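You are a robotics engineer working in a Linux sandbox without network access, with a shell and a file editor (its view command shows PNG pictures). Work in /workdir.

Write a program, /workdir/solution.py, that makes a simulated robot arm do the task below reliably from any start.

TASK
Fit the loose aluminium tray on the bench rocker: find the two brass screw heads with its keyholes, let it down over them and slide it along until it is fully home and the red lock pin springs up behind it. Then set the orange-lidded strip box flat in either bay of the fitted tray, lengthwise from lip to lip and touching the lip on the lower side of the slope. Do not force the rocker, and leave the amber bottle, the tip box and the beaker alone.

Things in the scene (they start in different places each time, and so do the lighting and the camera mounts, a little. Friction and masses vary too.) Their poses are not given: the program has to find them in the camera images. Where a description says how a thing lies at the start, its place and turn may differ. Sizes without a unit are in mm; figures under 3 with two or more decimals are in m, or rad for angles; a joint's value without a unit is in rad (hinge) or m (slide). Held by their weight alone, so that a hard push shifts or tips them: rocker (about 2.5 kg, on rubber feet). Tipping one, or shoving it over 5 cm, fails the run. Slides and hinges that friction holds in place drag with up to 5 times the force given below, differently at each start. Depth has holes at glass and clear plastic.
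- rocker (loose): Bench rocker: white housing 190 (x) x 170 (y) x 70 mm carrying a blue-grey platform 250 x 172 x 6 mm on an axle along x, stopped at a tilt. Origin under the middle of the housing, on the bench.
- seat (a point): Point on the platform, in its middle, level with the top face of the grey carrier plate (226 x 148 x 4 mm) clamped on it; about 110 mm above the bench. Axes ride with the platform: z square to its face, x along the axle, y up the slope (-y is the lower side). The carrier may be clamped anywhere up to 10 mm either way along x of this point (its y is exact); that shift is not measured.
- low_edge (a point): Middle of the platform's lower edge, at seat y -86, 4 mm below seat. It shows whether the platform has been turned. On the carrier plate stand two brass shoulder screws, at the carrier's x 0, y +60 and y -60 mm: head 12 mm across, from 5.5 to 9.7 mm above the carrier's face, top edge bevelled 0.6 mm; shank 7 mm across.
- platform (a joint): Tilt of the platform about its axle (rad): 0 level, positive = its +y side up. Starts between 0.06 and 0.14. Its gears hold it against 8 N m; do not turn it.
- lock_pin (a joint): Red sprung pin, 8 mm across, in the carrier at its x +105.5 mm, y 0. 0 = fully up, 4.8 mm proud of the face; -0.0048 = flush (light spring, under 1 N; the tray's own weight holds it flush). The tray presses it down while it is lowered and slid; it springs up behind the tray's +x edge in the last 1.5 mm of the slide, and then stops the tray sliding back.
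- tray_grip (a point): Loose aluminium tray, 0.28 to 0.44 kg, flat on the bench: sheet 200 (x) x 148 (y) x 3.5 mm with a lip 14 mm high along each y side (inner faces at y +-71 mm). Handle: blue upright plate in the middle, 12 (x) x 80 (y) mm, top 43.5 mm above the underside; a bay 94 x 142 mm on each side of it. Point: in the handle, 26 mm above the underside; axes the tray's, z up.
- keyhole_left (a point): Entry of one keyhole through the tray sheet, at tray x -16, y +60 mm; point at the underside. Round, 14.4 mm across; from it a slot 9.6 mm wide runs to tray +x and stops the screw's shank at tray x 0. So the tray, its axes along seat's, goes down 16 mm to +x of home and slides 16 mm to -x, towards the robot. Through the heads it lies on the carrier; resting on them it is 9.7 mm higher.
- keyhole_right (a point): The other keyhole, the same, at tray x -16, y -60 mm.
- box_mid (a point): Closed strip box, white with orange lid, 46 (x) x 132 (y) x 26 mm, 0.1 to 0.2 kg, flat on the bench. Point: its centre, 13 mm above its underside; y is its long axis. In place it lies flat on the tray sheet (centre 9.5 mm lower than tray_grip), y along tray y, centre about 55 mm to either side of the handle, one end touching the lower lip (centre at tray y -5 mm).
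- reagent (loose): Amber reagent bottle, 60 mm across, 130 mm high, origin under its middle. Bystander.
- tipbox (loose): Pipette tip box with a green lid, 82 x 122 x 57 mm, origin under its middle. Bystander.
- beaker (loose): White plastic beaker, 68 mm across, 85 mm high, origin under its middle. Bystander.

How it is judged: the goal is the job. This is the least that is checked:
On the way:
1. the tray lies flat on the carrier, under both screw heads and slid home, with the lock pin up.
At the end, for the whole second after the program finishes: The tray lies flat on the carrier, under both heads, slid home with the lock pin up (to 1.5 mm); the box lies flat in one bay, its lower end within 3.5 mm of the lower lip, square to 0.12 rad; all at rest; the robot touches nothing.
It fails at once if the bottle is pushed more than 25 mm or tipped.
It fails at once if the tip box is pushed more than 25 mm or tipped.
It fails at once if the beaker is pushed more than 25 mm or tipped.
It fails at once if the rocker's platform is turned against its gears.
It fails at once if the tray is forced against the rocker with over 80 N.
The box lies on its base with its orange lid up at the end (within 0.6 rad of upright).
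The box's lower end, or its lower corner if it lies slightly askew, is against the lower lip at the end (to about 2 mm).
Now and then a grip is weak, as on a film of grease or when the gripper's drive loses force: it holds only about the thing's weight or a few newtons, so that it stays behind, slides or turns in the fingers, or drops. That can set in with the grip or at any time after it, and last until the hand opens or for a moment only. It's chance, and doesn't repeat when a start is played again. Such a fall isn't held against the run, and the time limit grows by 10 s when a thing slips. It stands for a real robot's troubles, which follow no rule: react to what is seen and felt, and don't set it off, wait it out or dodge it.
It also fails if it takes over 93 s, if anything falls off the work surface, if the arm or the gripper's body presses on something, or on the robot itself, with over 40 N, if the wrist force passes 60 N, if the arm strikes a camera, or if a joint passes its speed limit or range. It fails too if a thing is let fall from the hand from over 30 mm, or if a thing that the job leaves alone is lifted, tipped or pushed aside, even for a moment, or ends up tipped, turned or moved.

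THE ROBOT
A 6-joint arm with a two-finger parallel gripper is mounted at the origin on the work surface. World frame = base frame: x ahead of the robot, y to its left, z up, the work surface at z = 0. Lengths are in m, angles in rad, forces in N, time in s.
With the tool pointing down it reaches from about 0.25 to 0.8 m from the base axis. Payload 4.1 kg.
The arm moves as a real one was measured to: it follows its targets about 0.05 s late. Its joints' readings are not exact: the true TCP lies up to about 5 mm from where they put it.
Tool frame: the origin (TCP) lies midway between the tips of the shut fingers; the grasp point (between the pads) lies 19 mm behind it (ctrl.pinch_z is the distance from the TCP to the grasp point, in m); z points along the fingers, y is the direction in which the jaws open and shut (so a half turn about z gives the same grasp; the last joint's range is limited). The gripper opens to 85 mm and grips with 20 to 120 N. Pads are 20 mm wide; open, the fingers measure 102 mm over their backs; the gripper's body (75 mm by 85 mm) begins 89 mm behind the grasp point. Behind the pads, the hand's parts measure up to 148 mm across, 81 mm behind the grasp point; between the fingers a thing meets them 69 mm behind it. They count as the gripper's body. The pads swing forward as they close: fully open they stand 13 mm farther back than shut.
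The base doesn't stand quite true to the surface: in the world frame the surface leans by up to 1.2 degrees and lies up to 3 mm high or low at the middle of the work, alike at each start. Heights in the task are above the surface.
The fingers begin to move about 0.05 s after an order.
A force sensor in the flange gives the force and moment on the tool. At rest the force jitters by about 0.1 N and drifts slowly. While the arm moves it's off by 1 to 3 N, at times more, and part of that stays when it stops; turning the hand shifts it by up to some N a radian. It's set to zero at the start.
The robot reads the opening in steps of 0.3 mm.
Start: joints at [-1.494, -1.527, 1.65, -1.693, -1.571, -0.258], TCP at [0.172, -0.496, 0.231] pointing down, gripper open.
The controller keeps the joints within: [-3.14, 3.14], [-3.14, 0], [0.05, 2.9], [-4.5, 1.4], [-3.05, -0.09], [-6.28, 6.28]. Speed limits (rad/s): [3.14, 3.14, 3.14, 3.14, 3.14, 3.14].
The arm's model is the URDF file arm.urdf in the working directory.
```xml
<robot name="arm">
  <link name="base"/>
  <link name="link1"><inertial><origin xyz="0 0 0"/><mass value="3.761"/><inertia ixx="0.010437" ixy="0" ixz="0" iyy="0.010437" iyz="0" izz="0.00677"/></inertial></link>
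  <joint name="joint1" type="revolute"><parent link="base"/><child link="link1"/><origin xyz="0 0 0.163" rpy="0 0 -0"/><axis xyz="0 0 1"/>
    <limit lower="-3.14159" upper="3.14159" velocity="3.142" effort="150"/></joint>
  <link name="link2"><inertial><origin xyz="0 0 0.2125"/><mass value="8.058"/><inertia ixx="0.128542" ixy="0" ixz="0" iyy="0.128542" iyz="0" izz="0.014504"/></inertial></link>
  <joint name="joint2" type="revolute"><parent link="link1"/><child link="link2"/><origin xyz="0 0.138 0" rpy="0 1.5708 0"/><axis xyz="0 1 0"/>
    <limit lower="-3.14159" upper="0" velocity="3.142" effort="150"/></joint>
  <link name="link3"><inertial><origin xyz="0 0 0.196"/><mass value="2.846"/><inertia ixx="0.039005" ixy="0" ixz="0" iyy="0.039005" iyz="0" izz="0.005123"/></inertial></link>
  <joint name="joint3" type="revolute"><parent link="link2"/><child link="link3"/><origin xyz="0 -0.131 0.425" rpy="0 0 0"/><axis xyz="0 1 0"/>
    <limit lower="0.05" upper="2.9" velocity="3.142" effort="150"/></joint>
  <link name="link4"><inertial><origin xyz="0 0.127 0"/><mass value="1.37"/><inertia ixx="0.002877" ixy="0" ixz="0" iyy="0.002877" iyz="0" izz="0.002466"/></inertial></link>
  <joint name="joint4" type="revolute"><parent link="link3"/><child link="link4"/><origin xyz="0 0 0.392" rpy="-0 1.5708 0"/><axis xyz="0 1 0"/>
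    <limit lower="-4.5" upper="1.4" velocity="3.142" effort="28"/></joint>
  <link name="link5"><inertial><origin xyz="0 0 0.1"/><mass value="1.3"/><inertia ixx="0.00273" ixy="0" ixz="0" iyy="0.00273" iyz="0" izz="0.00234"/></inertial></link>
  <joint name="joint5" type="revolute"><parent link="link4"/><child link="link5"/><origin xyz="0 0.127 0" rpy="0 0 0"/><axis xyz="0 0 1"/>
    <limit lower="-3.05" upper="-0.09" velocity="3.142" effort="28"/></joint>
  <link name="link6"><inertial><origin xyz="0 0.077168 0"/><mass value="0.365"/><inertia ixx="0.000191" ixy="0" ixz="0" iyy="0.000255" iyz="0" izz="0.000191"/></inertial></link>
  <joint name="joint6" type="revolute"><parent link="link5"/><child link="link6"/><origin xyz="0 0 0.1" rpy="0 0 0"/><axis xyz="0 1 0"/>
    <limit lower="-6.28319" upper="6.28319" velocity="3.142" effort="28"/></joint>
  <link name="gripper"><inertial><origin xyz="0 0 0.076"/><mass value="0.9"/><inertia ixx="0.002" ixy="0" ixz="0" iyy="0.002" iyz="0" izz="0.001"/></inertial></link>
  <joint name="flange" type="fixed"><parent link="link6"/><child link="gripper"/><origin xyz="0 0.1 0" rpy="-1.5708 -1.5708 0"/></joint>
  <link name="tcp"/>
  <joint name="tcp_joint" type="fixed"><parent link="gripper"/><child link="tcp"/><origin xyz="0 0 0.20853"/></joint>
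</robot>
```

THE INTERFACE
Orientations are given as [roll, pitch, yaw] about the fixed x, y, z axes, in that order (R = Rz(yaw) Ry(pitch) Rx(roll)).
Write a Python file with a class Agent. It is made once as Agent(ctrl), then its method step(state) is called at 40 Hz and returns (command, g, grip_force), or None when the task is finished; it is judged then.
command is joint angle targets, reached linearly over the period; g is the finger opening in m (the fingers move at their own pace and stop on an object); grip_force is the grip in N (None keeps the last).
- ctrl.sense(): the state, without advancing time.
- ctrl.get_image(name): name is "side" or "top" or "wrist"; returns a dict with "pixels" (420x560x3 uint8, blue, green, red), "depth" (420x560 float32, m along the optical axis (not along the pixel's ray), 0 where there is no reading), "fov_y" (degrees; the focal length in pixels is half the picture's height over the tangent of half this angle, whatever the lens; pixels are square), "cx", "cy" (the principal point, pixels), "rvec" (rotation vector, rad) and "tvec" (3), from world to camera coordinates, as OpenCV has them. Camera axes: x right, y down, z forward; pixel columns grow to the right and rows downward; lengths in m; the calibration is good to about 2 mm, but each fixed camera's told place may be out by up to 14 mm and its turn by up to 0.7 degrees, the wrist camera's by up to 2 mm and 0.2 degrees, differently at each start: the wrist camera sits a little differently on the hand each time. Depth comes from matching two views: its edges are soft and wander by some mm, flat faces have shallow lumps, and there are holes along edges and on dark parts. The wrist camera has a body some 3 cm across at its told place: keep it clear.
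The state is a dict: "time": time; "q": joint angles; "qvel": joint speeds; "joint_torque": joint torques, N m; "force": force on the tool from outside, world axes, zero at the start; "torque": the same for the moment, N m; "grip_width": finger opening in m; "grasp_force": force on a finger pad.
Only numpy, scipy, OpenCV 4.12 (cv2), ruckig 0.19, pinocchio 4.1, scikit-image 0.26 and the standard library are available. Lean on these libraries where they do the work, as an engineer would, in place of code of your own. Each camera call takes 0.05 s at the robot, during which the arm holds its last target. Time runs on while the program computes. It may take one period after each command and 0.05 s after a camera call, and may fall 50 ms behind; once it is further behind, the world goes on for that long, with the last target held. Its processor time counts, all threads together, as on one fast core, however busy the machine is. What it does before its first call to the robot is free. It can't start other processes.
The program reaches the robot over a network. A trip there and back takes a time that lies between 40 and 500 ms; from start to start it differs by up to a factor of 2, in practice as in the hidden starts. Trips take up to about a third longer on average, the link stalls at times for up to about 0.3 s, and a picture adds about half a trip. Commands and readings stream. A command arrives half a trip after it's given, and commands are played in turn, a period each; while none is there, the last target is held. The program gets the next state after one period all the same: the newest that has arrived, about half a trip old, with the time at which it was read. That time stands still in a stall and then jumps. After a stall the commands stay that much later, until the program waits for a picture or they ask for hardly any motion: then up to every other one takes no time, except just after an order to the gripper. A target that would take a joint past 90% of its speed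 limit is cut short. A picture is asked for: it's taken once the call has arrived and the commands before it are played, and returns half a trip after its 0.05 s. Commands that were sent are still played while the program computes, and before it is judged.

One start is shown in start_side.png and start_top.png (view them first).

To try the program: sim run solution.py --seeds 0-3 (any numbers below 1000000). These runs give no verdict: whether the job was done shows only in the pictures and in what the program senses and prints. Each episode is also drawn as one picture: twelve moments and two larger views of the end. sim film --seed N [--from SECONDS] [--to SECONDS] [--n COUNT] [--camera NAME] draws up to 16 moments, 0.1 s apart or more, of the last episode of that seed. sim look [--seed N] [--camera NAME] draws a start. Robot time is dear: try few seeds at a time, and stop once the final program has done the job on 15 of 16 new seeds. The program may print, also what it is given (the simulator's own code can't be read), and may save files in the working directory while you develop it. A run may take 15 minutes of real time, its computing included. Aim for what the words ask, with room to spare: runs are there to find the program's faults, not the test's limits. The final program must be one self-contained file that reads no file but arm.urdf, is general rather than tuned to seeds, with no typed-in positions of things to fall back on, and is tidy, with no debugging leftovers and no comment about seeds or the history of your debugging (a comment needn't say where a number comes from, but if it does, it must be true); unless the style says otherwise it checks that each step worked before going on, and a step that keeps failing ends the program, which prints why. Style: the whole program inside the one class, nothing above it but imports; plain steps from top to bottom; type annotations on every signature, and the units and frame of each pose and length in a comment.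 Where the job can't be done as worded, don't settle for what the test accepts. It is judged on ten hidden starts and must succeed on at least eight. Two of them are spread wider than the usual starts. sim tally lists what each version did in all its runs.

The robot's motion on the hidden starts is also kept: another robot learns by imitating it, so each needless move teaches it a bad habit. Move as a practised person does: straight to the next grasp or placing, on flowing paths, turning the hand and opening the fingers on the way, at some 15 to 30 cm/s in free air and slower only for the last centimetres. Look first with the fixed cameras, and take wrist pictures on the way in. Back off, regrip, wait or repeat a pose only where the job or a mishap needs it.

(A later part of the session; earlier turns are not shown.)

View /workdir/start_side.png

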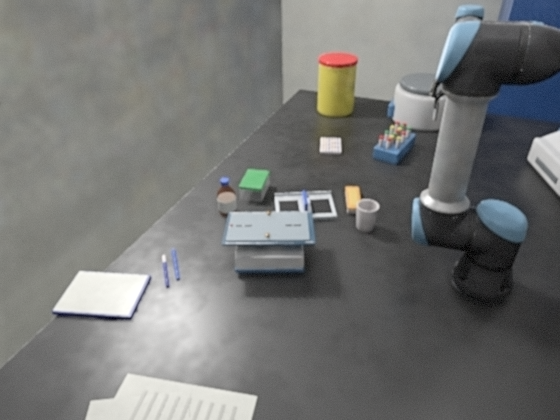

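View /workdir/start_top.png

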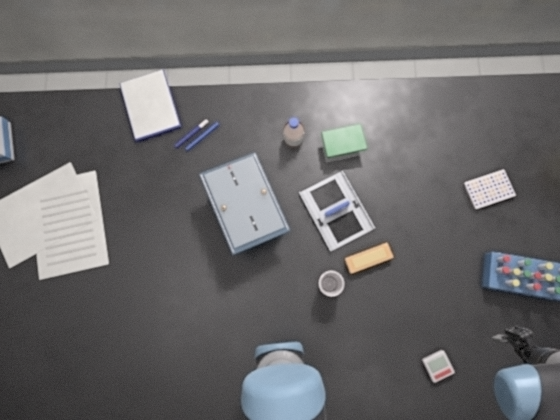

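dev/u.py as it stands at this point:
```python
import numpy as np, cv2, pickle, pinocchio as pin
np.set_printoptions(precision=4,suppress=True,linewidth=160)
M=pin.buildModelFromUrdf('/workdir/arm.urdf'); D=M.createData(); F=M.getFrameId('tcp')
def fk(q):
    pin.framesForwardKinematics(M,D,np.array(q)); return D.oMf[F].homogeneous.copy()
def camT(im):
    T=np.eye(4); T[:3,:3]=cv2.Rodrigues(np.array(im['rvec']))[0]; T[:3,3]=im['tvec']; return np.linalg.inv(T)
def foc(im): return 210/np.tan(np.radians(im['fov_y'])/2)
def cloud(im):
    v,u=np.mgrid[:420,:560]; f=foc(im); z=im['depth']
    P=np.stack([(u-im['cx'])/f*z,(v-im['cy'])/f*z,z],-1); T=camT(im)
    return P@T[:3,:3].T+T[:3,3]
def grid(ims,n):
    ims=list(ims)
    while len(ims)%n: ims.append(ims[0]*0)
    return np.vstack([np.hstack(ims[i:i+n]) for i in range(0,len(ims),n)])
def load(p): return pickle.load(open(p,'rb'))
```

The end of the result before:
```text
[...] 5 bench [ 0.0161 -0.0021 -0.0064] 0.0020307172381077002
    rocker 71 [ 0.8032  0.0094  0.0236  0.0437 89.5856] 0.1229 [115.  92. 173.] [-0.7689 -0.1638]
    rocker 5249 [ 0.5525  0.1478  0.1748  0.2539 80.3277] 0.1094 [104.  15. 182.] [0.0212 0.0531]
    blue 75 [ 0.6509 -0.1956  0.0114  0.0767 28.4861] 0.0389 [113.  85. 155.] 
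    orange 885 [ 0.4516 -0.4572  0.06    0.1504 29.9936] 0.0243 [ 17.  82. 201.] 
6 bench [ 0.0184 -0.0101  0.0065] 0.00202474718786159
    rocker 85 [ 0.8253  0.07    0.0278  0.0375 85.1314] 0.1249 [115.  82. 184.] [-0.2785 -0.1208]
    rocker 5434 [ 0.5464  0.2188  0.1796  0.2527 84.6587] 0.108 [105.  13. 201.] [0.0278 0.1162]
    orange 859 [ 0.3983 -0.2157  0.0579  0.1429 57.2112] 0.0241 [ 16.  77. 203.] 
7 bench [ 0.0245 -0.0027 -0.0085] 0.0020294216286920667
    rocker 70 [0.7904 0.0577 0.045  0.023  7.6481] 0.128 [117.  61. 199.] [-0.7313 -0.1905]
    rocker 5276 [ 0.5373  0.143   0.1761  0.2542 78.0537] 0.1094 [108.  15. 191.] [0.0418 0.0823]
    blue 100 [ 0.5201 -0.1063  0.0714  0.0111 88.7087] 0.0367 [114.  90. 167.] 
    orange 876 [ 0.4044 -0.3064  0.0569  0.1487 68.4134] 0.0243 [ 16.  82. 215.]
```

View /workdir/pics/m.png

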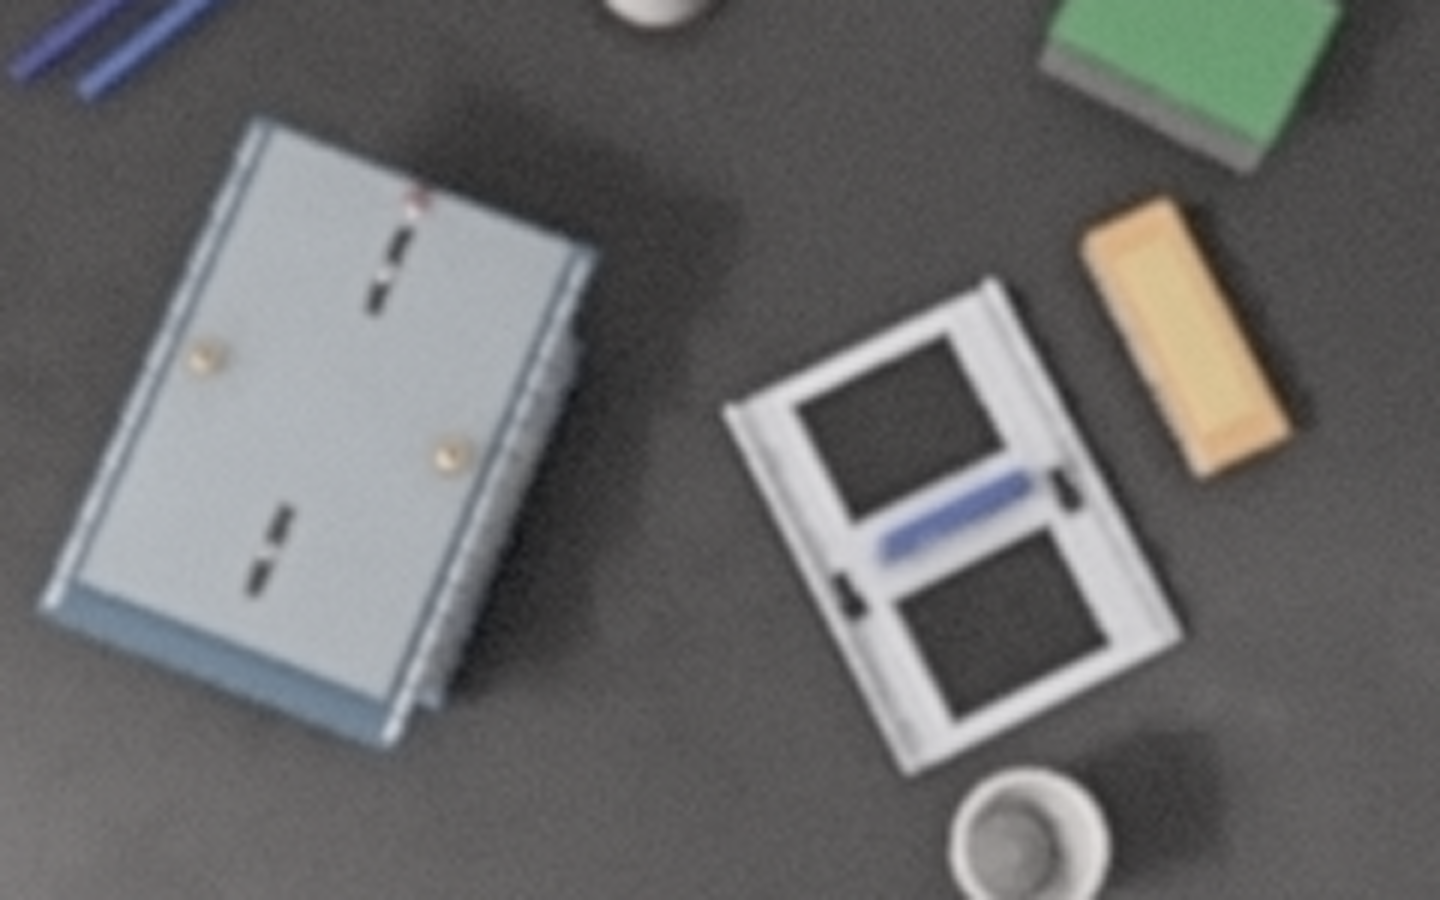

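```bash
cd /workdir; cat > dev/ex1.py <<'E'
import numpy as np, pickle, cv2, pinocchio as pin
from scipy.spatial.transform import Rotation as Rot
class Agent:
    def __init__(s, ctrl):
        s.c=ctrl; s.M=pin.buildModelFromUrdf('arm.urdf'); s.D=s.M.createData(); s.F=s.M.getFrameId('tcp')
        s.gen=s.run(); s.g=.085; s.f=60; s.pics=[]; s.log=[]
    def step(s, st):
        s.st=st; s.log.append((dict(st),getattr(s,'q',None)))
        r=next(s.gen,None)
        if r is None: pickle.dump((s.pics,s.log),open(f'/workdir/data/ex1_{s.h}.pkl','wb'))
        return r
    def fk(s,q):
        pin.framesForwardKinematics(s.M,s.D,np.array(q)); return s.D.oMf[s.F].homogeneous.copy()
    def ik(s,T):
        q=s.q.copy()
        for i in range(6):
            e=pin.log6(pin.SE3(np.linalg.inv(s.fk(q))@T)).vector
            q=q+np.linalg.solve(pin.computeFrameJacobian(s.M,s.D,q,s.F),e)
        return q
    def move(s,T,v=.2,tmin=.4):
        A=s.fk(s.q); rv=Rot.from_matrix(A[:3,:3].T@T[:3,:3]).as_rotvec()
        n=int(40*max(tmin,np.linalg.norm(T[:3,3]-A[:3,3])/v,np.linalg.norm(rv)/.8))
        for i in range(1,n+1):
            u=i/n; u=u**3*(10-15*u+6*u*u); X=np.eye(4); X[:3,3]=A[:3,3]+u*(T[:3,3]-A[:3,3]); X[:3,:3]=A[:3,:3]@Rot.from_rotvec(u*rv).as_matrix()
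            s.q=s.ik(X); yield s.q,s.g,s.f
    def wait(s,n):
        for i in range(n): yield s.q,s.g,s.f
    def pic(s,tag,cam='wrist'):
        im=s.c.get_image(cam); im['tag']=tag; im['q']=s.q.copy(); im['st']=s.c.sense(); s.pics.append(im); return im
    def tool(s,p,yaw):
        T=np.eye(4); T[:3,:3]=Rot.from_euler('z',yaw).as_matrix()@np.array([[0,-1,0],[-1,0,0],[0,0,-1.]]); T[:3,3]=p; return T
    def run(s):
        s.q=s.st['q'].copy(); im=s.pic('top','top'); s.h=int(im['tvec'][0]*1e7)%100000
        v,u=np.mgrid[:420,:560]; f=210/np.tan(np.radians(im['fov_y'])/2); z=im['depth']; ok=z>0
        P=(np.stack([(u-im['cx'])/f*z,(v-im['cy'])/f*z,z],-1)-im['tvec'])@cv2.Rodrigues(im['rvec'])[0]
        m=ok&(P[...,0]>.25)&(P[...,0]<.8)&(abs(P[...,1])<.5); p=P[m]; A=np.c_[p[:,:2]-[.5,0],np.ones(len(p))]; k=abs(p[:,2])<.03
        for t in (.01,.005,.004):
            c=np.linalg.lstsq(A[k],p[k,2],rcond=None)[0]; k=abs(A@c-p[:,2])<t
        h=P[...,2]-((P[...,:2]-[.5,0])@c[:2]+c[2]); hsv=cv2.cvtColor(im['pixels'],cv2.COLOR_BGR2HSV); o={}
        for name,mask in dict(rocker=(h>.085)&(h<.135),blue=(h>.012)&(h<.06)&(hsv[...,0]>100)&(hsv[...,0]<130)&(hsv[...,1]>55),orange=(hsv[...,0]>8)&(hsv[...,0]<25)&(hsv[...,1]>70)&(h<.05)).items():
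            n,l,st,_=cv2.connectedComponentsWithStats((mask&m).astype(np.uint8)); q=P[l==1+np.argmax(st[1:,4])][:,:2]
            e=np.linalg.eigh(np.cov(q.T))[1][:,1]; a=np.arctan2(e[1],e[0])+(0 if name=='rocker' else np.pi/2); o[name]=(q.mean(0),(a+np.pi/2)%np.pi-np.pi/2)
        print(s.h,o)
        for name,zs in (('orange',(.18,.10)),('blue',(.18,.10)),('rocker',(.30,.22,.17))):
            for z in zs:
                if name=='blue': s.g=.04
                if name=='rocker': s.g=.012
                yield from s.move(s.tool([*o[name][0],z],o[name][1])); yield from s.wait(6); s.pic(name)
            if name=='blue':
                yield from s.move(s.tool([*o[name][0],.22],o[name][1]))
E
sim run dev/ex1.py --seeds 0-1; ls data pics
```

```text
seed 0: ran (12.47 s, 0.09 s of it while the program computed)
  peaks (forces smoothed over 0.04 s; joint_speed as a share of its limit): {'wrist_N': 3.33, 'joint_speed': 0.56}
  printed:
    91393 {'rocker': (array([0.58157743, 0.16000729]), np.float64(-0.39341664207520033)), 'blue': (array([ 0.5485572 , -0.13602986]), np.float64(0.43428012645488856)), 'orange': (array([ 0.6405383 , -0.26099517]), np.float64(-1.190180594012734))}
seed 1: ran (11.61 s, 0.08 s of it while the program computed)
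  peaks (forces smoothed over 0.04 s; joint_speed as a share of its limit): {'wrist_N': 3.3, 'joint_speed': 0.59}
  printed:
    91518 {'rocker': (array([0.43655645, 0.28905184]), np.float64(0.32880188305066405)), 'blue': (array([ 0.57982355, -0.14566649]), np.float64(-0.4622195929020467)), 'orange': (array([ 0.41676756, -0.27262071]), np.float64(-0.6592024922300688))}
seed 0 drawn, picture: /workdir/pics/film_10_0.png
seed 1 drawn, picture: /workdir/pics/film_10_1.png
2 run
data:
ex1_91393.pkl
ex1_91518.pkl
start0.pkl
start1.pkl
start2.pkl
start3.pkl
start4.pkl
start5.pkl
start6.pkl
start7.pkl

pics:
film_10_0.png
film_10_1.png
look_1.png
look_2.png
look_3.png
look_4.png
look_5.png
m.png
m2.png
```

```bash
cd /workdir/dev; python -c "
from u import *
for n,h in enumerate((91393,91518)):
    pics,log=load(f'../data/ex1_{h}.pkl'); o=[];o2=[]
    for im in pics[1:]:
        o.append(im['pixels']); z=cloud(im)[...,2]; lo=.085 if im['tag']=='rocker' else -.005
        c=cv2.applyColorMap(np.clip((z-lo)/.05*255,0,255).astype(np.uint8),cv2.COLORMAP_TURBO); c[im['depth']==0]=0; o2.append(c)
        print(im['tag'],im['st']['time'],(np.linalg.inv(fk(im['q']))@camT(im))[:3,3],(im['q']-im['st']['q'])*1e3,im['st']['force'],im['st']['grip_width'],im['depth'][im['depth']>0].min())
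    cv2.imwrite(f'../pics/m{n}.png',grid([o[i] for i in (1,2,3,4,5,6)],3)); cv2.imwrite(f'../pics/d{n}.png',grid([o2[i] for i in (1,2,3,4,5,6)],3))
"
```

View /workdir/pics/m0.png

View /workdir/pics/d0.png

View /workdir/pics/m1.png

```text
orange 3.225 [ 0.0691  0.0115 -0.1887] [-0.0092 -0.0104 -0.0035  0.0072  0.0016 -0.0006] [ 6.1067 -8.2036 -0.402 ] 0.08492999999999999 0.06755625
orange 3.9917 [ 0.0691  0.0115 -0.1884] [ 0.0028 -0.0429  0.0083  0.0039  0.0016 -0.0006] [ 5.5949 -7.9219 -0.1819] 0.08492999999999999 0.06793088
blue 6.375 [ 0.0691  0.0115 -0.1887] [-0.0024 -0.0011  0.0055  0.0017 -0.0054  0.0095] [-0.5837  0.5591 -0.9208] 0.039931999999999995 0.06820931
blue 7.1417 [ 0.0692  0.0115 -0.1884] [ 0.0096 -0.043   0.0047 -0.0035 -0.0054 -0.0025] [-1.1086  0.2943  0.0736] 0.039931999999999995 0.067870244
rocker 9.6083 [ 0.0691  0.0115 -0.1887] [-0.0104  0.003   0.0066  0.0074  0.0021 -0.0018] [ 4.658  -2.7727 -0.421 ] 0.01192 0.06817222
rocker 10.3667 [ 0.0691  0.0115 -0.1885] [ 0.0016 -0.0244  0.0036  0.0019  0.0021 -0.0018] [ 4.3186 -2.8247 -0.0519] 0.01192 0.06785703
rocker 11.125 [ 0.0691  0.0115 -0.1886] [ 0.0016 -0.0128 -0.0004  0.0062  0.0021  0.0102] [ 4.3589 -2.6272 -0.565 ] 0.01192 0.06812346
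orange 2.3 [ 0.0691  0.0115 -0.1887] [-0.0125 -0.0059 -0.0023  0.001   0.0044 -0.006 ] [-4.3897 -0.4229 -0.1542] 0.08492999999999999 0.06727591
orange 3.1 [ 0.0692  0.0115 -0.1885] [-0.0005 -0.0483  0.0023  0.0027  0.0044 -0.006 ] [-4.9421 -0.3127  0.4692] 0.08492999999999999 0.06706266
blue 4.5833 [ 0.0691  0.0115 -0.1887] [-0.0161 -0.0052  0.0017 -0.0039  0.0037 -0.0005] [-4.0368 -0.5832 -0.1902] 0.039931999999999995 0.06727032
blue 5.3917 [ 0.0692  0.0115 -0.1885] [ 0.0079 -0.0423  0.0016  0.0094  0.0037 -0.0125] [-3.5119 -0.1637  0.354 ] 0.039931999999999995 0.06738865
rocker 8.65 [ 0.0691  0.0115 -0.1887] [-0.0048 -0.0129  0.005  -0.0115  0.0037 -0.0067] [ 0.0118 -0.0768  0.0305] 0.01192 0.067317106
rocker 9.4583 [ 0.0691  0.0115 -0.1885] [ 0.0072 -0.0136 -0.0043 -0.0015  0.0037  0.0053] [ 0.0804  0.6047 -0.1155] 0.01192 0.066943176
rocker 10.2333 [ 0.0691  0.0115 -0.1886] [-0.0048 -0.0249  0.0029  0.0027  0.0037  0.0053] [0.3975 0.069  0.3671] 0.01192 0.06687397
```

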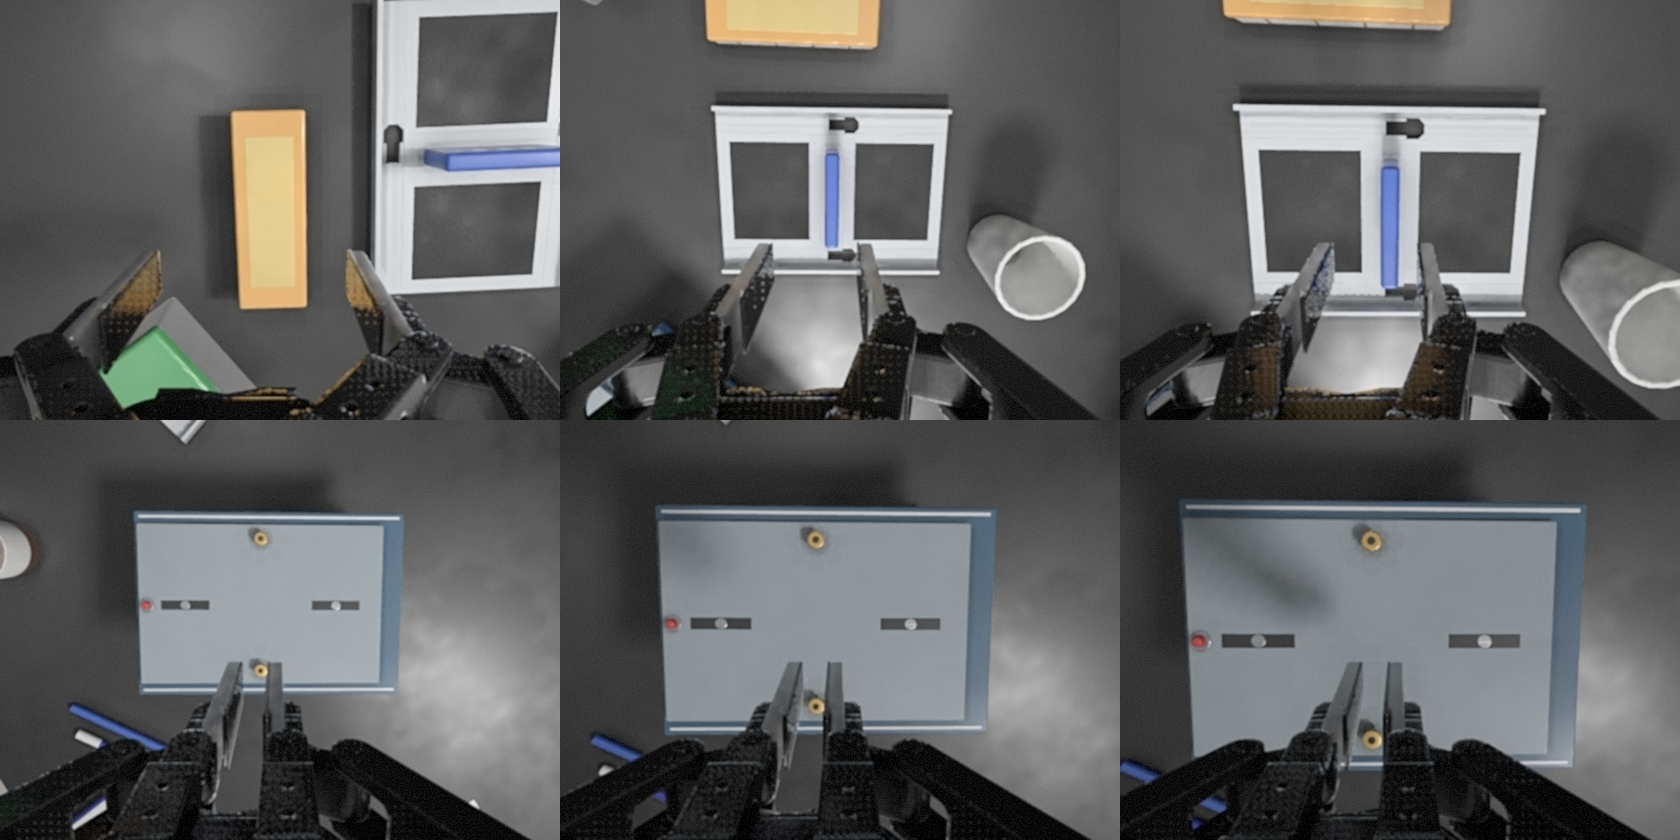

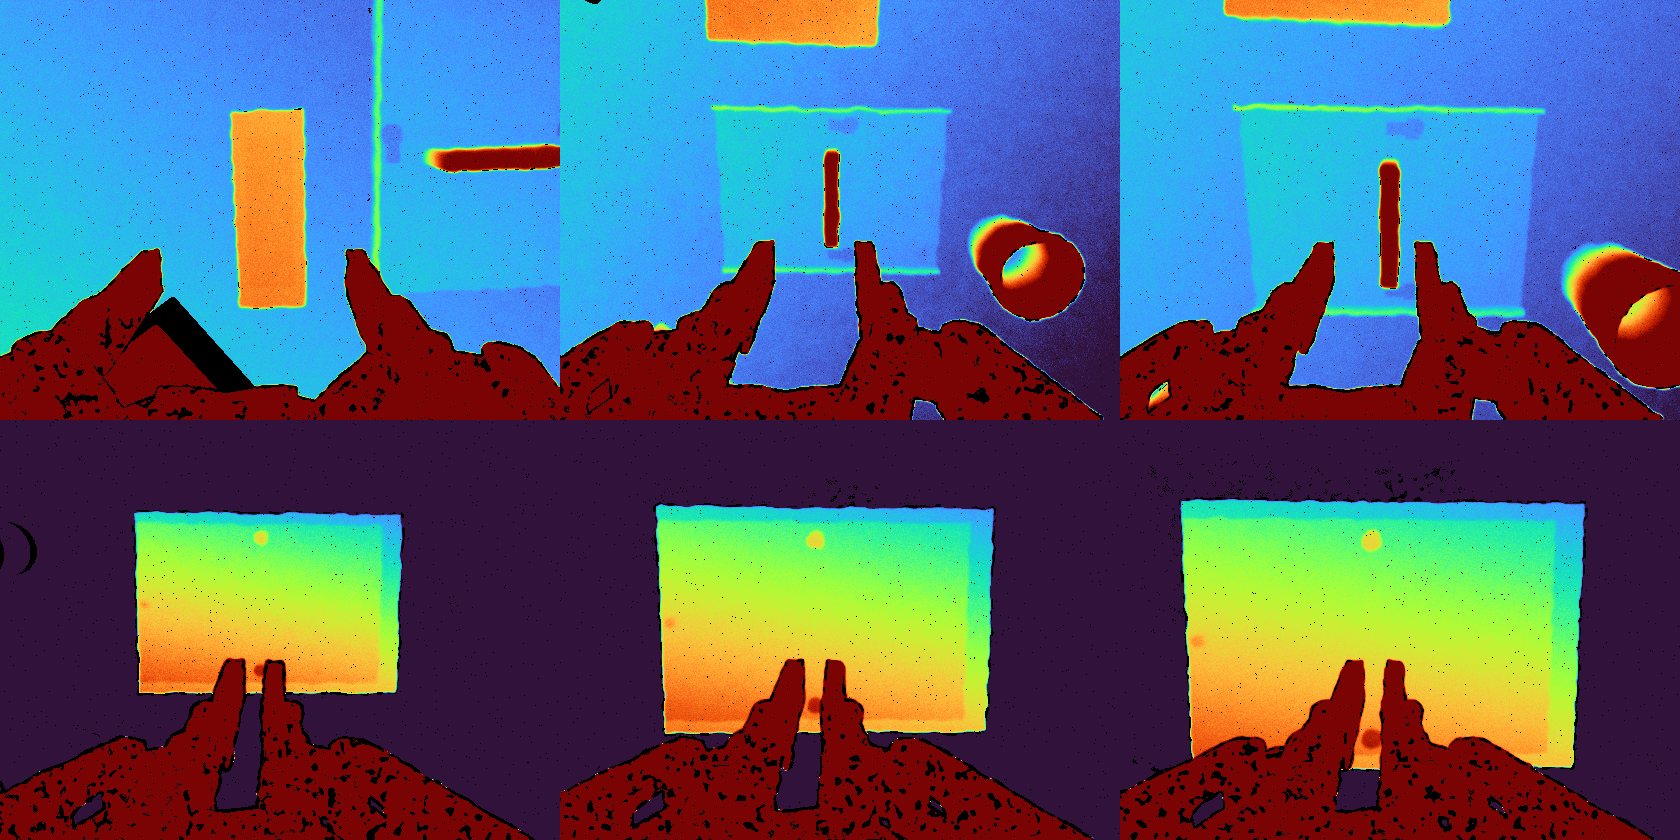

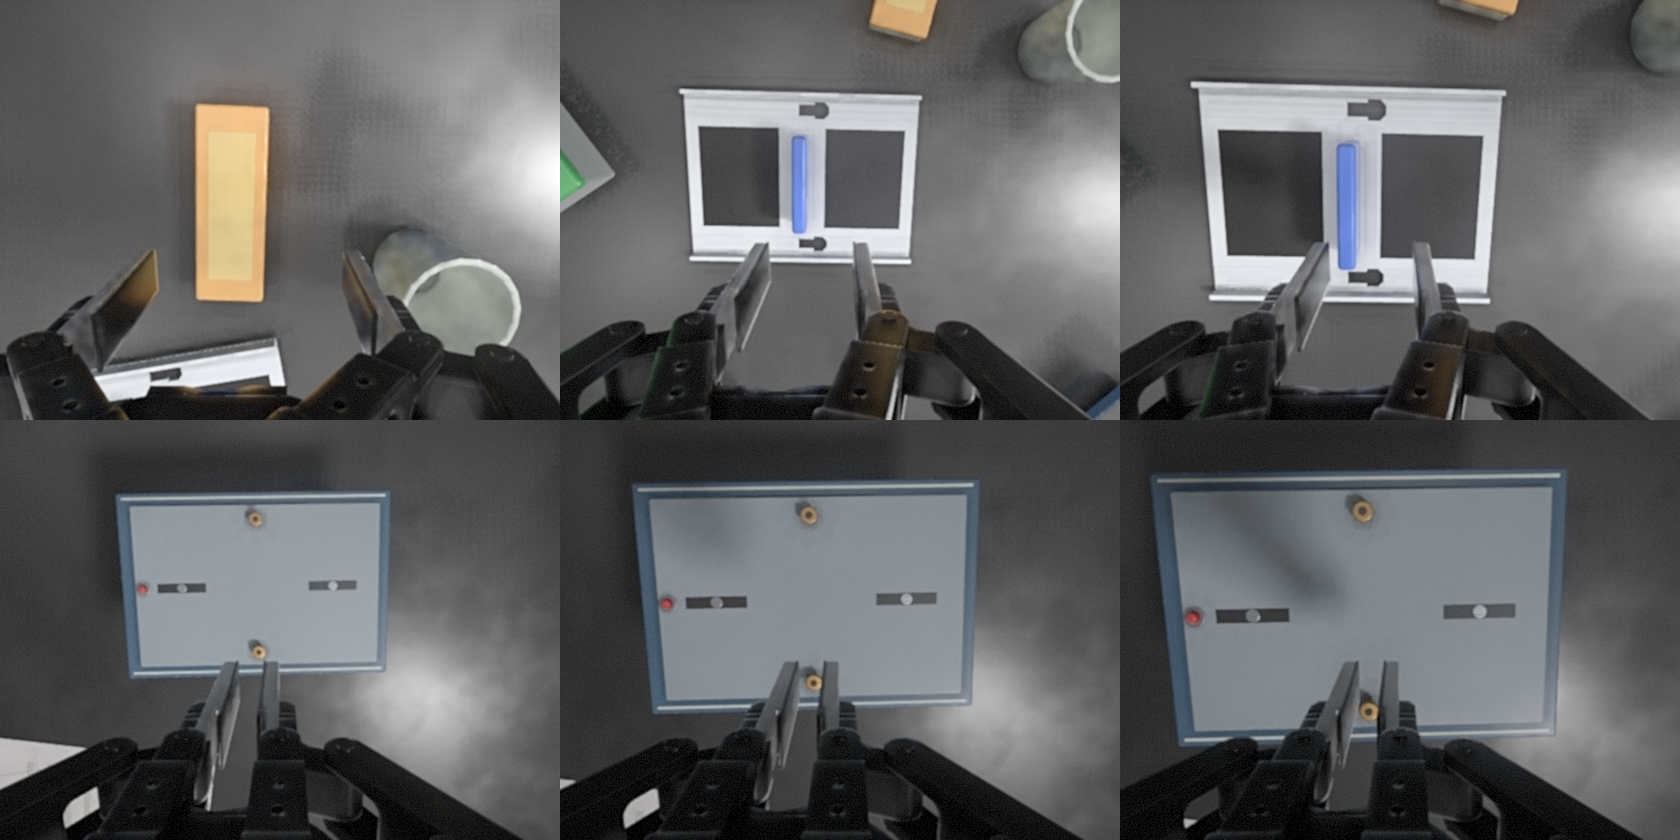

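```bash
cd /workdir/dev; cat >> u.py <<'E'
def ortho(im,T,xr,yr,z,res=.00025,img=None):
    xs=np.arange(xr[0],xr[1],res); ys=np.arange(yr[0],yr[1],res); X,Y=np.meshgrid(xs,ys)
    P=np.stack([X,Y,X*0+z,X*0+1],-1)@(np.linalg.inv(camT(im))@T).T; f=foc(im)
    return cv2.remap(im['pixels'] if img is None else img,(P[...,0]/P[...,2]*f+im['cx']).astype('f4'),(P[...,1]/P[...,2]*f+im['cy']).astype('f4'),cv2.INTER_CUBIC)
def plane(p,ts=(.004,.002,.001)):
    k=np.ones(len(p),bool)
    for t in ts:
        c=p[k].mean(0); n=np.linalg.eigh(np.cov(p[k].T))[1][:,0]; n*=np.sign(n[2]); k=abs((p-c)@n)<t
    return c,n,np.std((p[k]-c)@n)
E
cat > cal1.py <<'E'
from u import *
from scipy import ndimage as ni
for h in (91393,91518):
    pics,log=load(f'../data/ex1_{h}.pkl')
    for im in pics[1:]:
        P=cloud(im); ok=im['depth']>.1; hsv=cv2.cvtColor(im['pixels'],cv2.COLOR_BGR2HSV)
        print(im['tag'],'bench',*plane(P[ok&(abs(P[...,2])<.012)]))
        if im['tag']!='rocker': continue
        c,n,s=plane(P[ok&(P[...,2]>.09)&(P[...,2]<.13)],(.003,.002,.001,.001)); H=(P-c)@n
        T=camT(im); v,u=np.mgrid[:420,:560]; f=foc(im); ray=np.stack([(u-im['cx'])/f,(v-im['cy'])/f,u*0+1.],-1)@T[:3,:3].T
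        def onp(z): return T[:3,3]+ray*(((c-T[:3,3])@n+z)/(ray@n))[...,None]
        b=im['pixels'].astype(float); m=(b[...,2]-b[...,0]>25)&(b[...,1]-b[...,0]>12)&ok&(abs(H)<.015); m=ni.binary_fill_holes(m); l,k=ni.label(m)
        sc=[(onp(.0097)[l==j].mean(0),np.median(H[l==j]),(l==j).sum()) for j in range(1,k+1) if (l==j).sum()>60]
        print('  carrier',c,n,s,[(a,round(b,4),c_) for a,b,c_ in sc], np.linalg.norm(sc[0][0]-sc[1][0]))
        y=sc[1][0]-sc[0][0]; y/=np.linalg.norm(y); S=np.eye(4); S[:3,:3]=np.c_[np.cross(y,n),y,n]; S[:3,3]=(sc[0][0]+sc[1][0])/2-.0097*n; print('   ',S[:3,3],S[:3,0])
    o=ortho(im,S,(-.15,.15),(-.1,.1),0); d=ortho(im,S,(-.15,.15),(-.1,.1),0,img=H.astype('f4'))
    d2=cv2.applyColorMap(np.clip((d+.005)/.007*255,0,255).astype(np.uint8),cv2.COLORMAP_TURBO)
    cv2.imwrite(f'../pics/o{h}.png',np.vstack([o,d2]))
    print(np.c_[np.arange(-100,-68,1),np.median(o[0:128:4,300:900],1),np.median(d[0:128:4,300:900],1)*1e3])
E
python cal1.py
```

View /workdir/pics/o91518.png

```text
orange bench [ 0.6289 -0.2803  0.0057] [-0.0206  0.0066  0.9998] 0.000538515852262349
orange bench [ 0.6095 -0.2722  0.0059] [-0.017   0.0001  0.9999] 0.0005637011184766916
blue bench [ 0.5376 -0.1537  0.003 ] [-0.0253  0.004   0.9997] 0.0005171575765636099
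blue bench [ 0.5577 -0.1762  0.0039] [-0.0236  0.0009  0.9997] 0.0005047500016974757
rocker bench [0.5304 0.1801 0.0015] [-0.0268  0.0021  0.9996] 0.0005337384807178989
  carrier [0.586  0.1502 0.1131] [-0.0764 -0.1121  0.9908] 0.0005209542342056898 [(array([0.5625, 0.0984, 0.1152]), np.float64(0.0087), np.int64(154)), (array([0.6096, 0.2069, 0.1311]), np.float64(0.0094), np.int64(102))] 0.11927397997916594
    [0.5868 0.1537 0.1136] [ 0.9157 -0.401   0.0252]
rocker bench [0.5353 0.1596 0.0019] [-0.0268  0.0021  0.9996] 0.0005229001052954886
  carrier [0.5843 0.1482 0.1129] [-0.0763 -0.1127  0.9907] 0.0005090935113319144 [(array([0.562 , 0.0983, 0.1153]), np.float64(0.0091), np.int64(243)), (array([0.6089, 0.2068, 0.1313]), np.float64(0.0093), np.int64(166))] 0.11925953654822881
    [0.5862 0.1537 0.1137] [ 0.9162 -0.3999  0.0251]
rocker bench [0.5261 0.1472 0.0017] [-0.0269  0.0021  0.9996] 0.0005158435044657146
  carrier [0.582  0.1451 0.1125] [-0.0765 -0.1138  0.9906] 0.0004999857426328647 [(array([0.5617, 0.0984, 0.1153]), np.float64(0.0093), np.int64(339)), (array([0.6075, 0.2074, 0.1314]), np.float64(0.0092), np.int64(296))] 0.11938746924062137
    [0.5854 0.154  0.1138] [ 0.9202 -0.3905  0.0262]
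[[-100.       39.       39.       39.      -95.3277]
 [ -99.       38.       38.       38.      -95.5314]
 [ -98.       38.       38.       38.      -95.5447]
 [ -97.       38.       38.       38.      -95.7511]
 [ -96.       38.       38.       38.      -95.8691]
 [ -95.       38.       38.       38.      -96.2358]
 [ -94.       37.       37.       38.      -96.3643]
 [ -93.       37.       37.       37.      -96.4186]
 [ -92.       37.       37.       37.      -96.6793]
 [ -91.       36.       36.       36.      -96.882 ]
 [ -90.       36.       36.       37.      -97.0057]
 [ -89.       36.       36.       36.      -97.1944]
 [ -88.       35.       35.       35.      -97.3053]
 [ -87.       35.       34.       34.      -97.3382]
 [ -86.       34.       31.5      29.      -87.7599]
 [ -85.       54.       46.       38.      104.3201]
 [ -84.       88.       76.       63.      -11.7823]
 [ -83.      104.       91.       76.       -4.1555]
 [ -82.      113.      103.       92.       -3.7556]
 [ -81.      172.      168.      162.       -3.8016]
 [ -80.      194.      191.      186.       -3.8445]
 [ -79.      153.      147.      140.       -3.8709]
 [ -78.      100.       89.       76.       -3.8749]
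 [ -77.       99.       85.       69.       -3.986 ]
 [ -76.       99.       85.       69.       -3.9625]
 [ -75.       82.       71.       57.       -3.6725]
 [ -74.       89.       80.       69.       -2.0666]
 [ -73.      136.      131.      122.       -0.2313]
 [ -72.      148.      143.      136.       -0.0081]
 [ -71.      146.      141.      134.        0.1329]
 [ -70.      145.      140.      133.        0.0506]
 [ -69.      145.      141.      133.        0.0331]]
orange bench [ 0.388  -0.2823  0.0015] [-0.0234  0.0068  0.9997] 0.0005193814087007167
orange bench [ 0.3871 -0.2941  0.0013] [-0.0227  0.0074  0.9997] 0.0005042985514096545
blue bench [ 0.5515 -0.1351  0.0042] [-0.0245  0.0056  0.9997] 0.0005143208032860554
blue bench [ 0.5344 -0.1486  0.0039] [-0.0269  0.0053  0.9996] 0.0005019272837998729
rocker bench [0.3894 0.2869 0.0005] [-0.0239 -0.0019  0.9997] 0.0005345682683402318
  carrier [0.4537 0.27   0.1119] [ 0.005  -0.0818  0.9966] 0.0005205660223570995 [(array([0.4725, 0.2158, 0.1171]), np.float64(0.009), np.int64(133)), (array([0.4318, 0.3275, 0.1264]), np.float64(0.0091), np.int64(129))] 0.11919079004074559
    [0.4521 0.2724 0.1121] [0.9402 0.34   0.0232]
rocker bench [0.3835 0.2703 0.0001] [-0.0237 -0.0018  0.9997] 0.0005229988388256805
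  carrier [0.4542 0.2679 0.1115] [ 0.0053 -0.0821  0.9966] 0.0005083312170005073 [(array([0.4722, 0.2157, 0.1168]), np.float64(0.0094), np.int64(216)), (array([0.4328, 0.3275, 0.1263]), np.float64(0.0096), np.int64(156))] 0.11889199410703247
    [0.4525 0.2724 0.1119] [0.9436 0.3304 0.0222]
rocker bench [ 0.3662  0.252  -0.0004] [-0.0238 -0.0016  0.9997] 0.000515922213152521
  carrier [0.4547 0.2663 0.1112] [ 0.0051 -0.0819  0.9966] 0.000500361118585691 [(array([0.472 , 0.2155, 0.1167]), np.float64(0.0096), np.int64(320)), (array([0.4325, 0.3272, 0.1261]), np.float64(0.0094), np.int64(235))] 0.11880794589922976
    [0.4522 0.2721 0.1117] [0.9432 0.3316 0.0224]
[[-100.       39.       39.       39.      -99.3683]
 [ -99.       40.       40.       39.      -99.5141]
 [ -98.       40.       39.       39.      -99.7442]
 [ -97.       41.       40.       40.      -99.8394]
 [ -96.       40.       39.       39.     -100.077 ]
 [ -95.       40.       40.       39.     -100.0617]
 [ -94.       41.       40.       40.     -100.193 ]
 [ -93.       41.       41.       40.     -100.2719]
 [ -92.       41.       40.       39.     -100.534 ]
 [ -91.       42.       41.       40.     -100.5219]
 [ -90.       42.       41.       40.     -100.6665]
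 [ -89.       43.       42.       41.     -100.752 ]
 [ -88.       43.       42.       41.     -100.8884]
 [ -87.       43.       42.       41.     -100.956 ]
 [ -86.       44.       42.       40.     -100.4468]
 [ -85.       48.       44.       39.      -19.1949]
 [ -84.       66.       58.       49.       -6.0276]
 [ -83.       96.       85.       73.       -4.6338]
 [ -82.       99.       89.5      78.       -3.9309]
 [ -81.      120.      115.      106.       -3.8387]
 [ -80.      164.      162.      156.       -3.788 ]
 [ -79.      143.      140.5     133.5      -3.9339]
 [ -78.       99.       90.       80.       -3.986 ]
 [ -77.       95.       83.5      71.       -4.0042]
 [ -76.       96.       84.       72.       -3.9446]
 [ -75.       84.       74.       64.       -3.8465]
 [ -74.       69.       61.       52.       -3.0653]
 [ -73.      109.      104.       98.       -1.0887]
 [ -72.      135.      130.      124.        0.0029]
 [ -71.      134.      129.      123.        0.001 ]
 [ -70.      133.      128.      122.        0.0819]
 [ -69.      133.      128.      122.       -0.003 ]]
```

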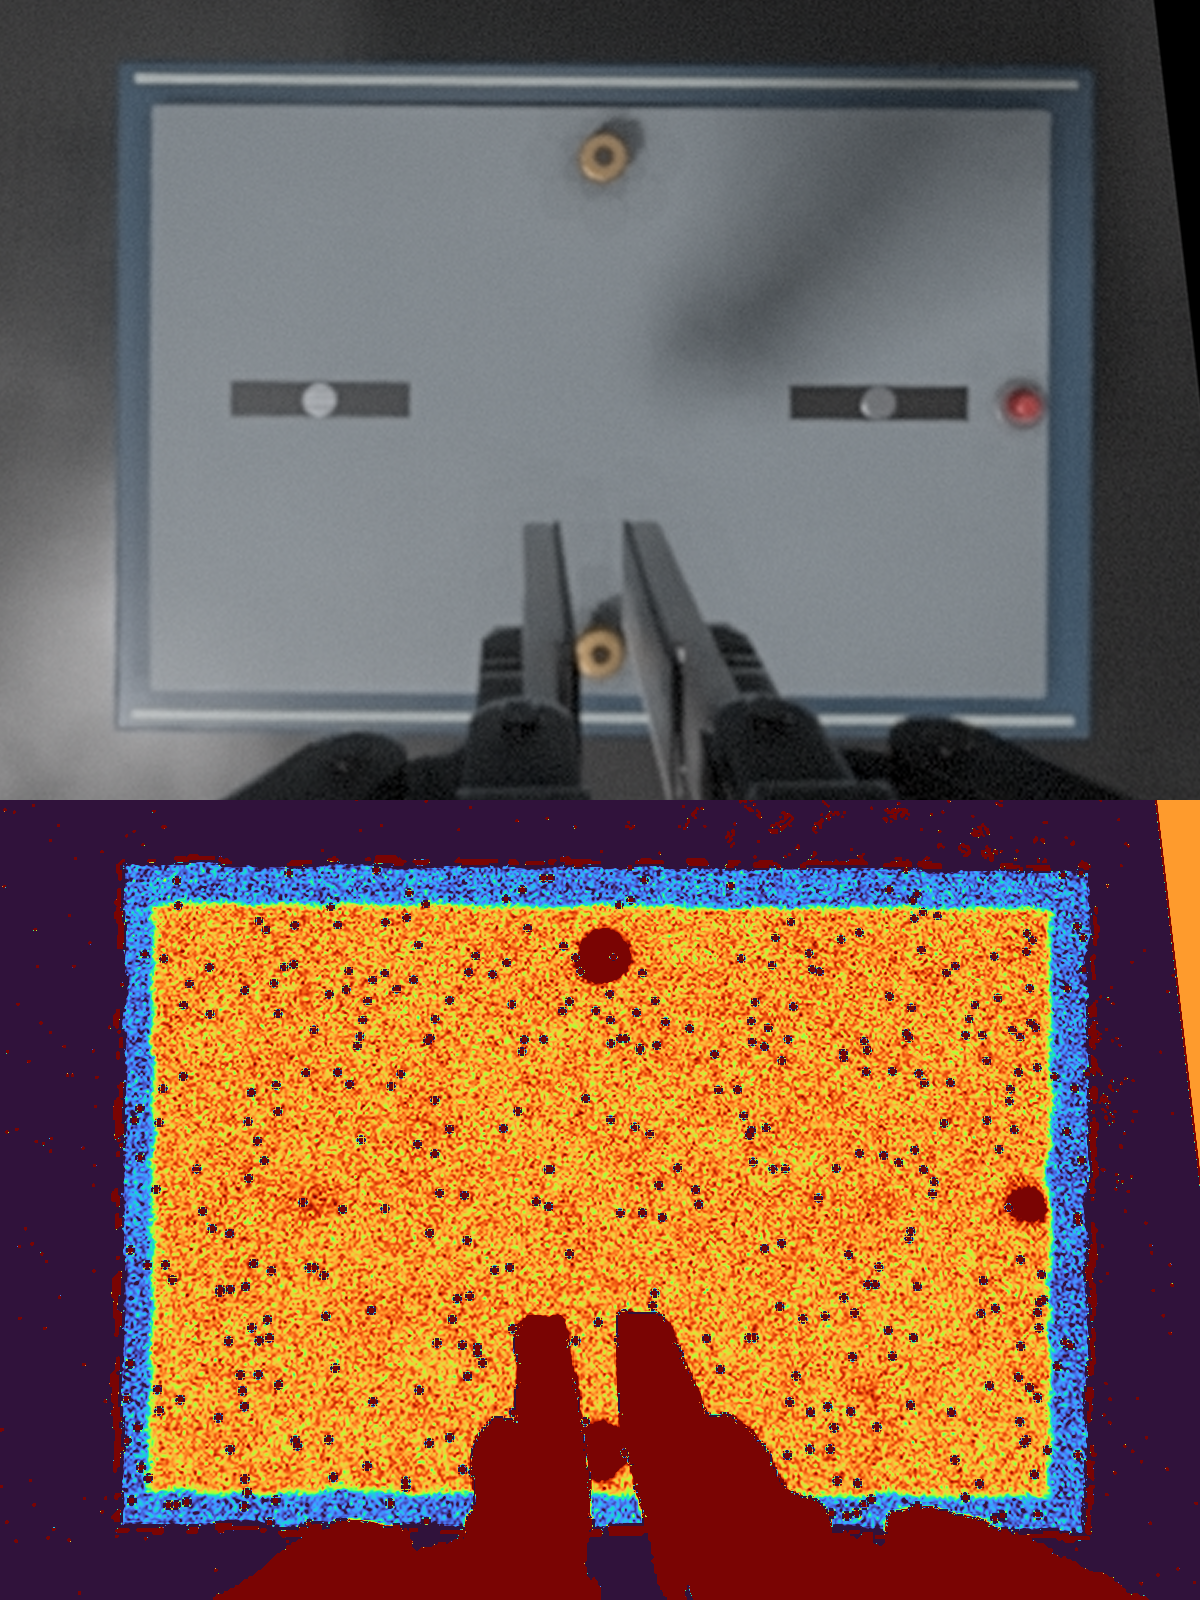

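```bash
cd /workdir/dev; cat > cal2.py <<'E'
from u import *
from scipy import ndimage as ni
O=[]
for h in (91393,91518):
    pics,log=load(f'../data/ex1_{h}.pkl')
    for im in (pics[2],pics[4]):
        P=cloud(im); ok=im['depth']>.1; hsv=cv2.cvtColor(im['pixels'],cv2.COLOR_BGR2HSV)
        c,n,s=plane(P[ok&(abs(P[...,2])<.012)],(.003,.002,.001,.001,.001,.001)); H=(P-c)@n
        m=ok&((hsv[...,0]>100)&(hsv[...,0]<130)&(hsv[...,1]>70)&(H>.038)&(H<.05) if im['tag']=='blue' else (hsv[...,0]>8)&(hsv[...,0]<28)&(hsv[...,1]>70)&(H>.02)&(H<.03))
        l,k=ni.label(m); q=P[l==1+np.argmax(np.bincount(l.ravel())[1:])]; y=np.linalg.eigh(np.cov(q.T))[1][:,2]; y*=np.sign(y[1]); y-=n*(y@n); y/=np.linalg.norm(y)
        S=np.eye(4); S[:3,:3]=np.c_[np.cross(y,n),y,n]; S[:3,3]=q.mean(0)-n*((q.mean(0)-c)@n); print(S[:3,3],np.median((q-c)@n))
        z=.0035 if im['tag']=='blue' else .026; w=.11 if im['tag']=='blue' else .04
        o=ortho(im,S,(-w,w),(-.085,.085),z); d=ortho(im,S,(-w,w),(-.085,.085),z,img=H.astype('f4'))
        O.append(o)
        for nm,prof,x0 in (('x',o[300:380,:,2].mean(0),-w),('y',o[:,560:680,2].mean(1) if im['tag']=='blue' else o[:,140:180,2].mean(1),-.085),('kx',o[92:108,:,2].mean(0),-w)):
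            g=ni.gaussian_filter1d(prof,2,order=1); a=abs(g); i=np.where((a==ni.maximum_filter1d(a,7))&(a>2))[0]; print(nm,[(float(round(x0*1e3+j*.25,2)),int(g[j])) for j in i])
        if im['tag']=='blue': print('mat h',np.median(d[250:400,560:680]),'sheet',np.median(d[90:130,560:780]))
cv2.imwrite('../pics/m.png',np.vstack([np.hstack(O[:2]),np.hstack(O[2:])]))
E
python cal2.py
```

View /workdir/pics/m.png

```text
[ 0.631  -0.2597  0.0064] 0.025152308370029353
x [(-23.5, 21), (22.5, -18)]
y [(-62.0, 16), (69.0, -16)]
kx [(-23.25, 17), (21.75, -14)]
[ 0.5457 -0.1396  0.0031] 0.04322179102128115
x [(-100.75, 17), (-89.75, -18), (-20.75, 16), (-6.5, -13), (-4.25, 3), (4.5, -3), (6.5, 12), (20.5, -17), (89.5, 19), (100.5, -18)]
y [(-75.0, -2), (-71.75, 23), (-67.5, -3), (-63.75, 3), (-41.5, -18), (47.5, 6), (65.5, -3), (70.0, -2), (79.5, 8), (83.0, -8)]
kx [(-101.0, 17), (-22.5, -14), (-10.75, 2), (-4.0, -2), (2.75, 17), (100.5, -19)]
mat h 0.0037263138 sheet 0.0035432198
[ 0.4262 -0.2955  0.0022] 0.026113909346013632
x [(-23.25, 17), (22.5, -15)]
y [(-61.25, 15), (69.75, -16)]
kx [(-22.75, 11), (22.25, -10)]
[ 0.5932 -0.1678  0.0051] 0.04301569872622029
x [(-100.0, 16), (-89.0, -18), (-20.0, 18), (-17.25, -2), (-5.5, -3), (-2.5, -6), (1.0, -3), (9.0, -2), (11.0, 9), (20.75, -16), (89.75, 20), (100.5, -18), (103.0, 2)]
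y [(-76.25, -2), (-72.75, 18), (-69.5, -3), (-64.75, 4), (-42.25, -18), (46.5, 18), (67.25, -3)]
kx [(-100.0, 15), (-22.25, -13), (3.0, 14), (100.5, -18)]
mat h 0.0037499298 sheet 0.0035045487
```

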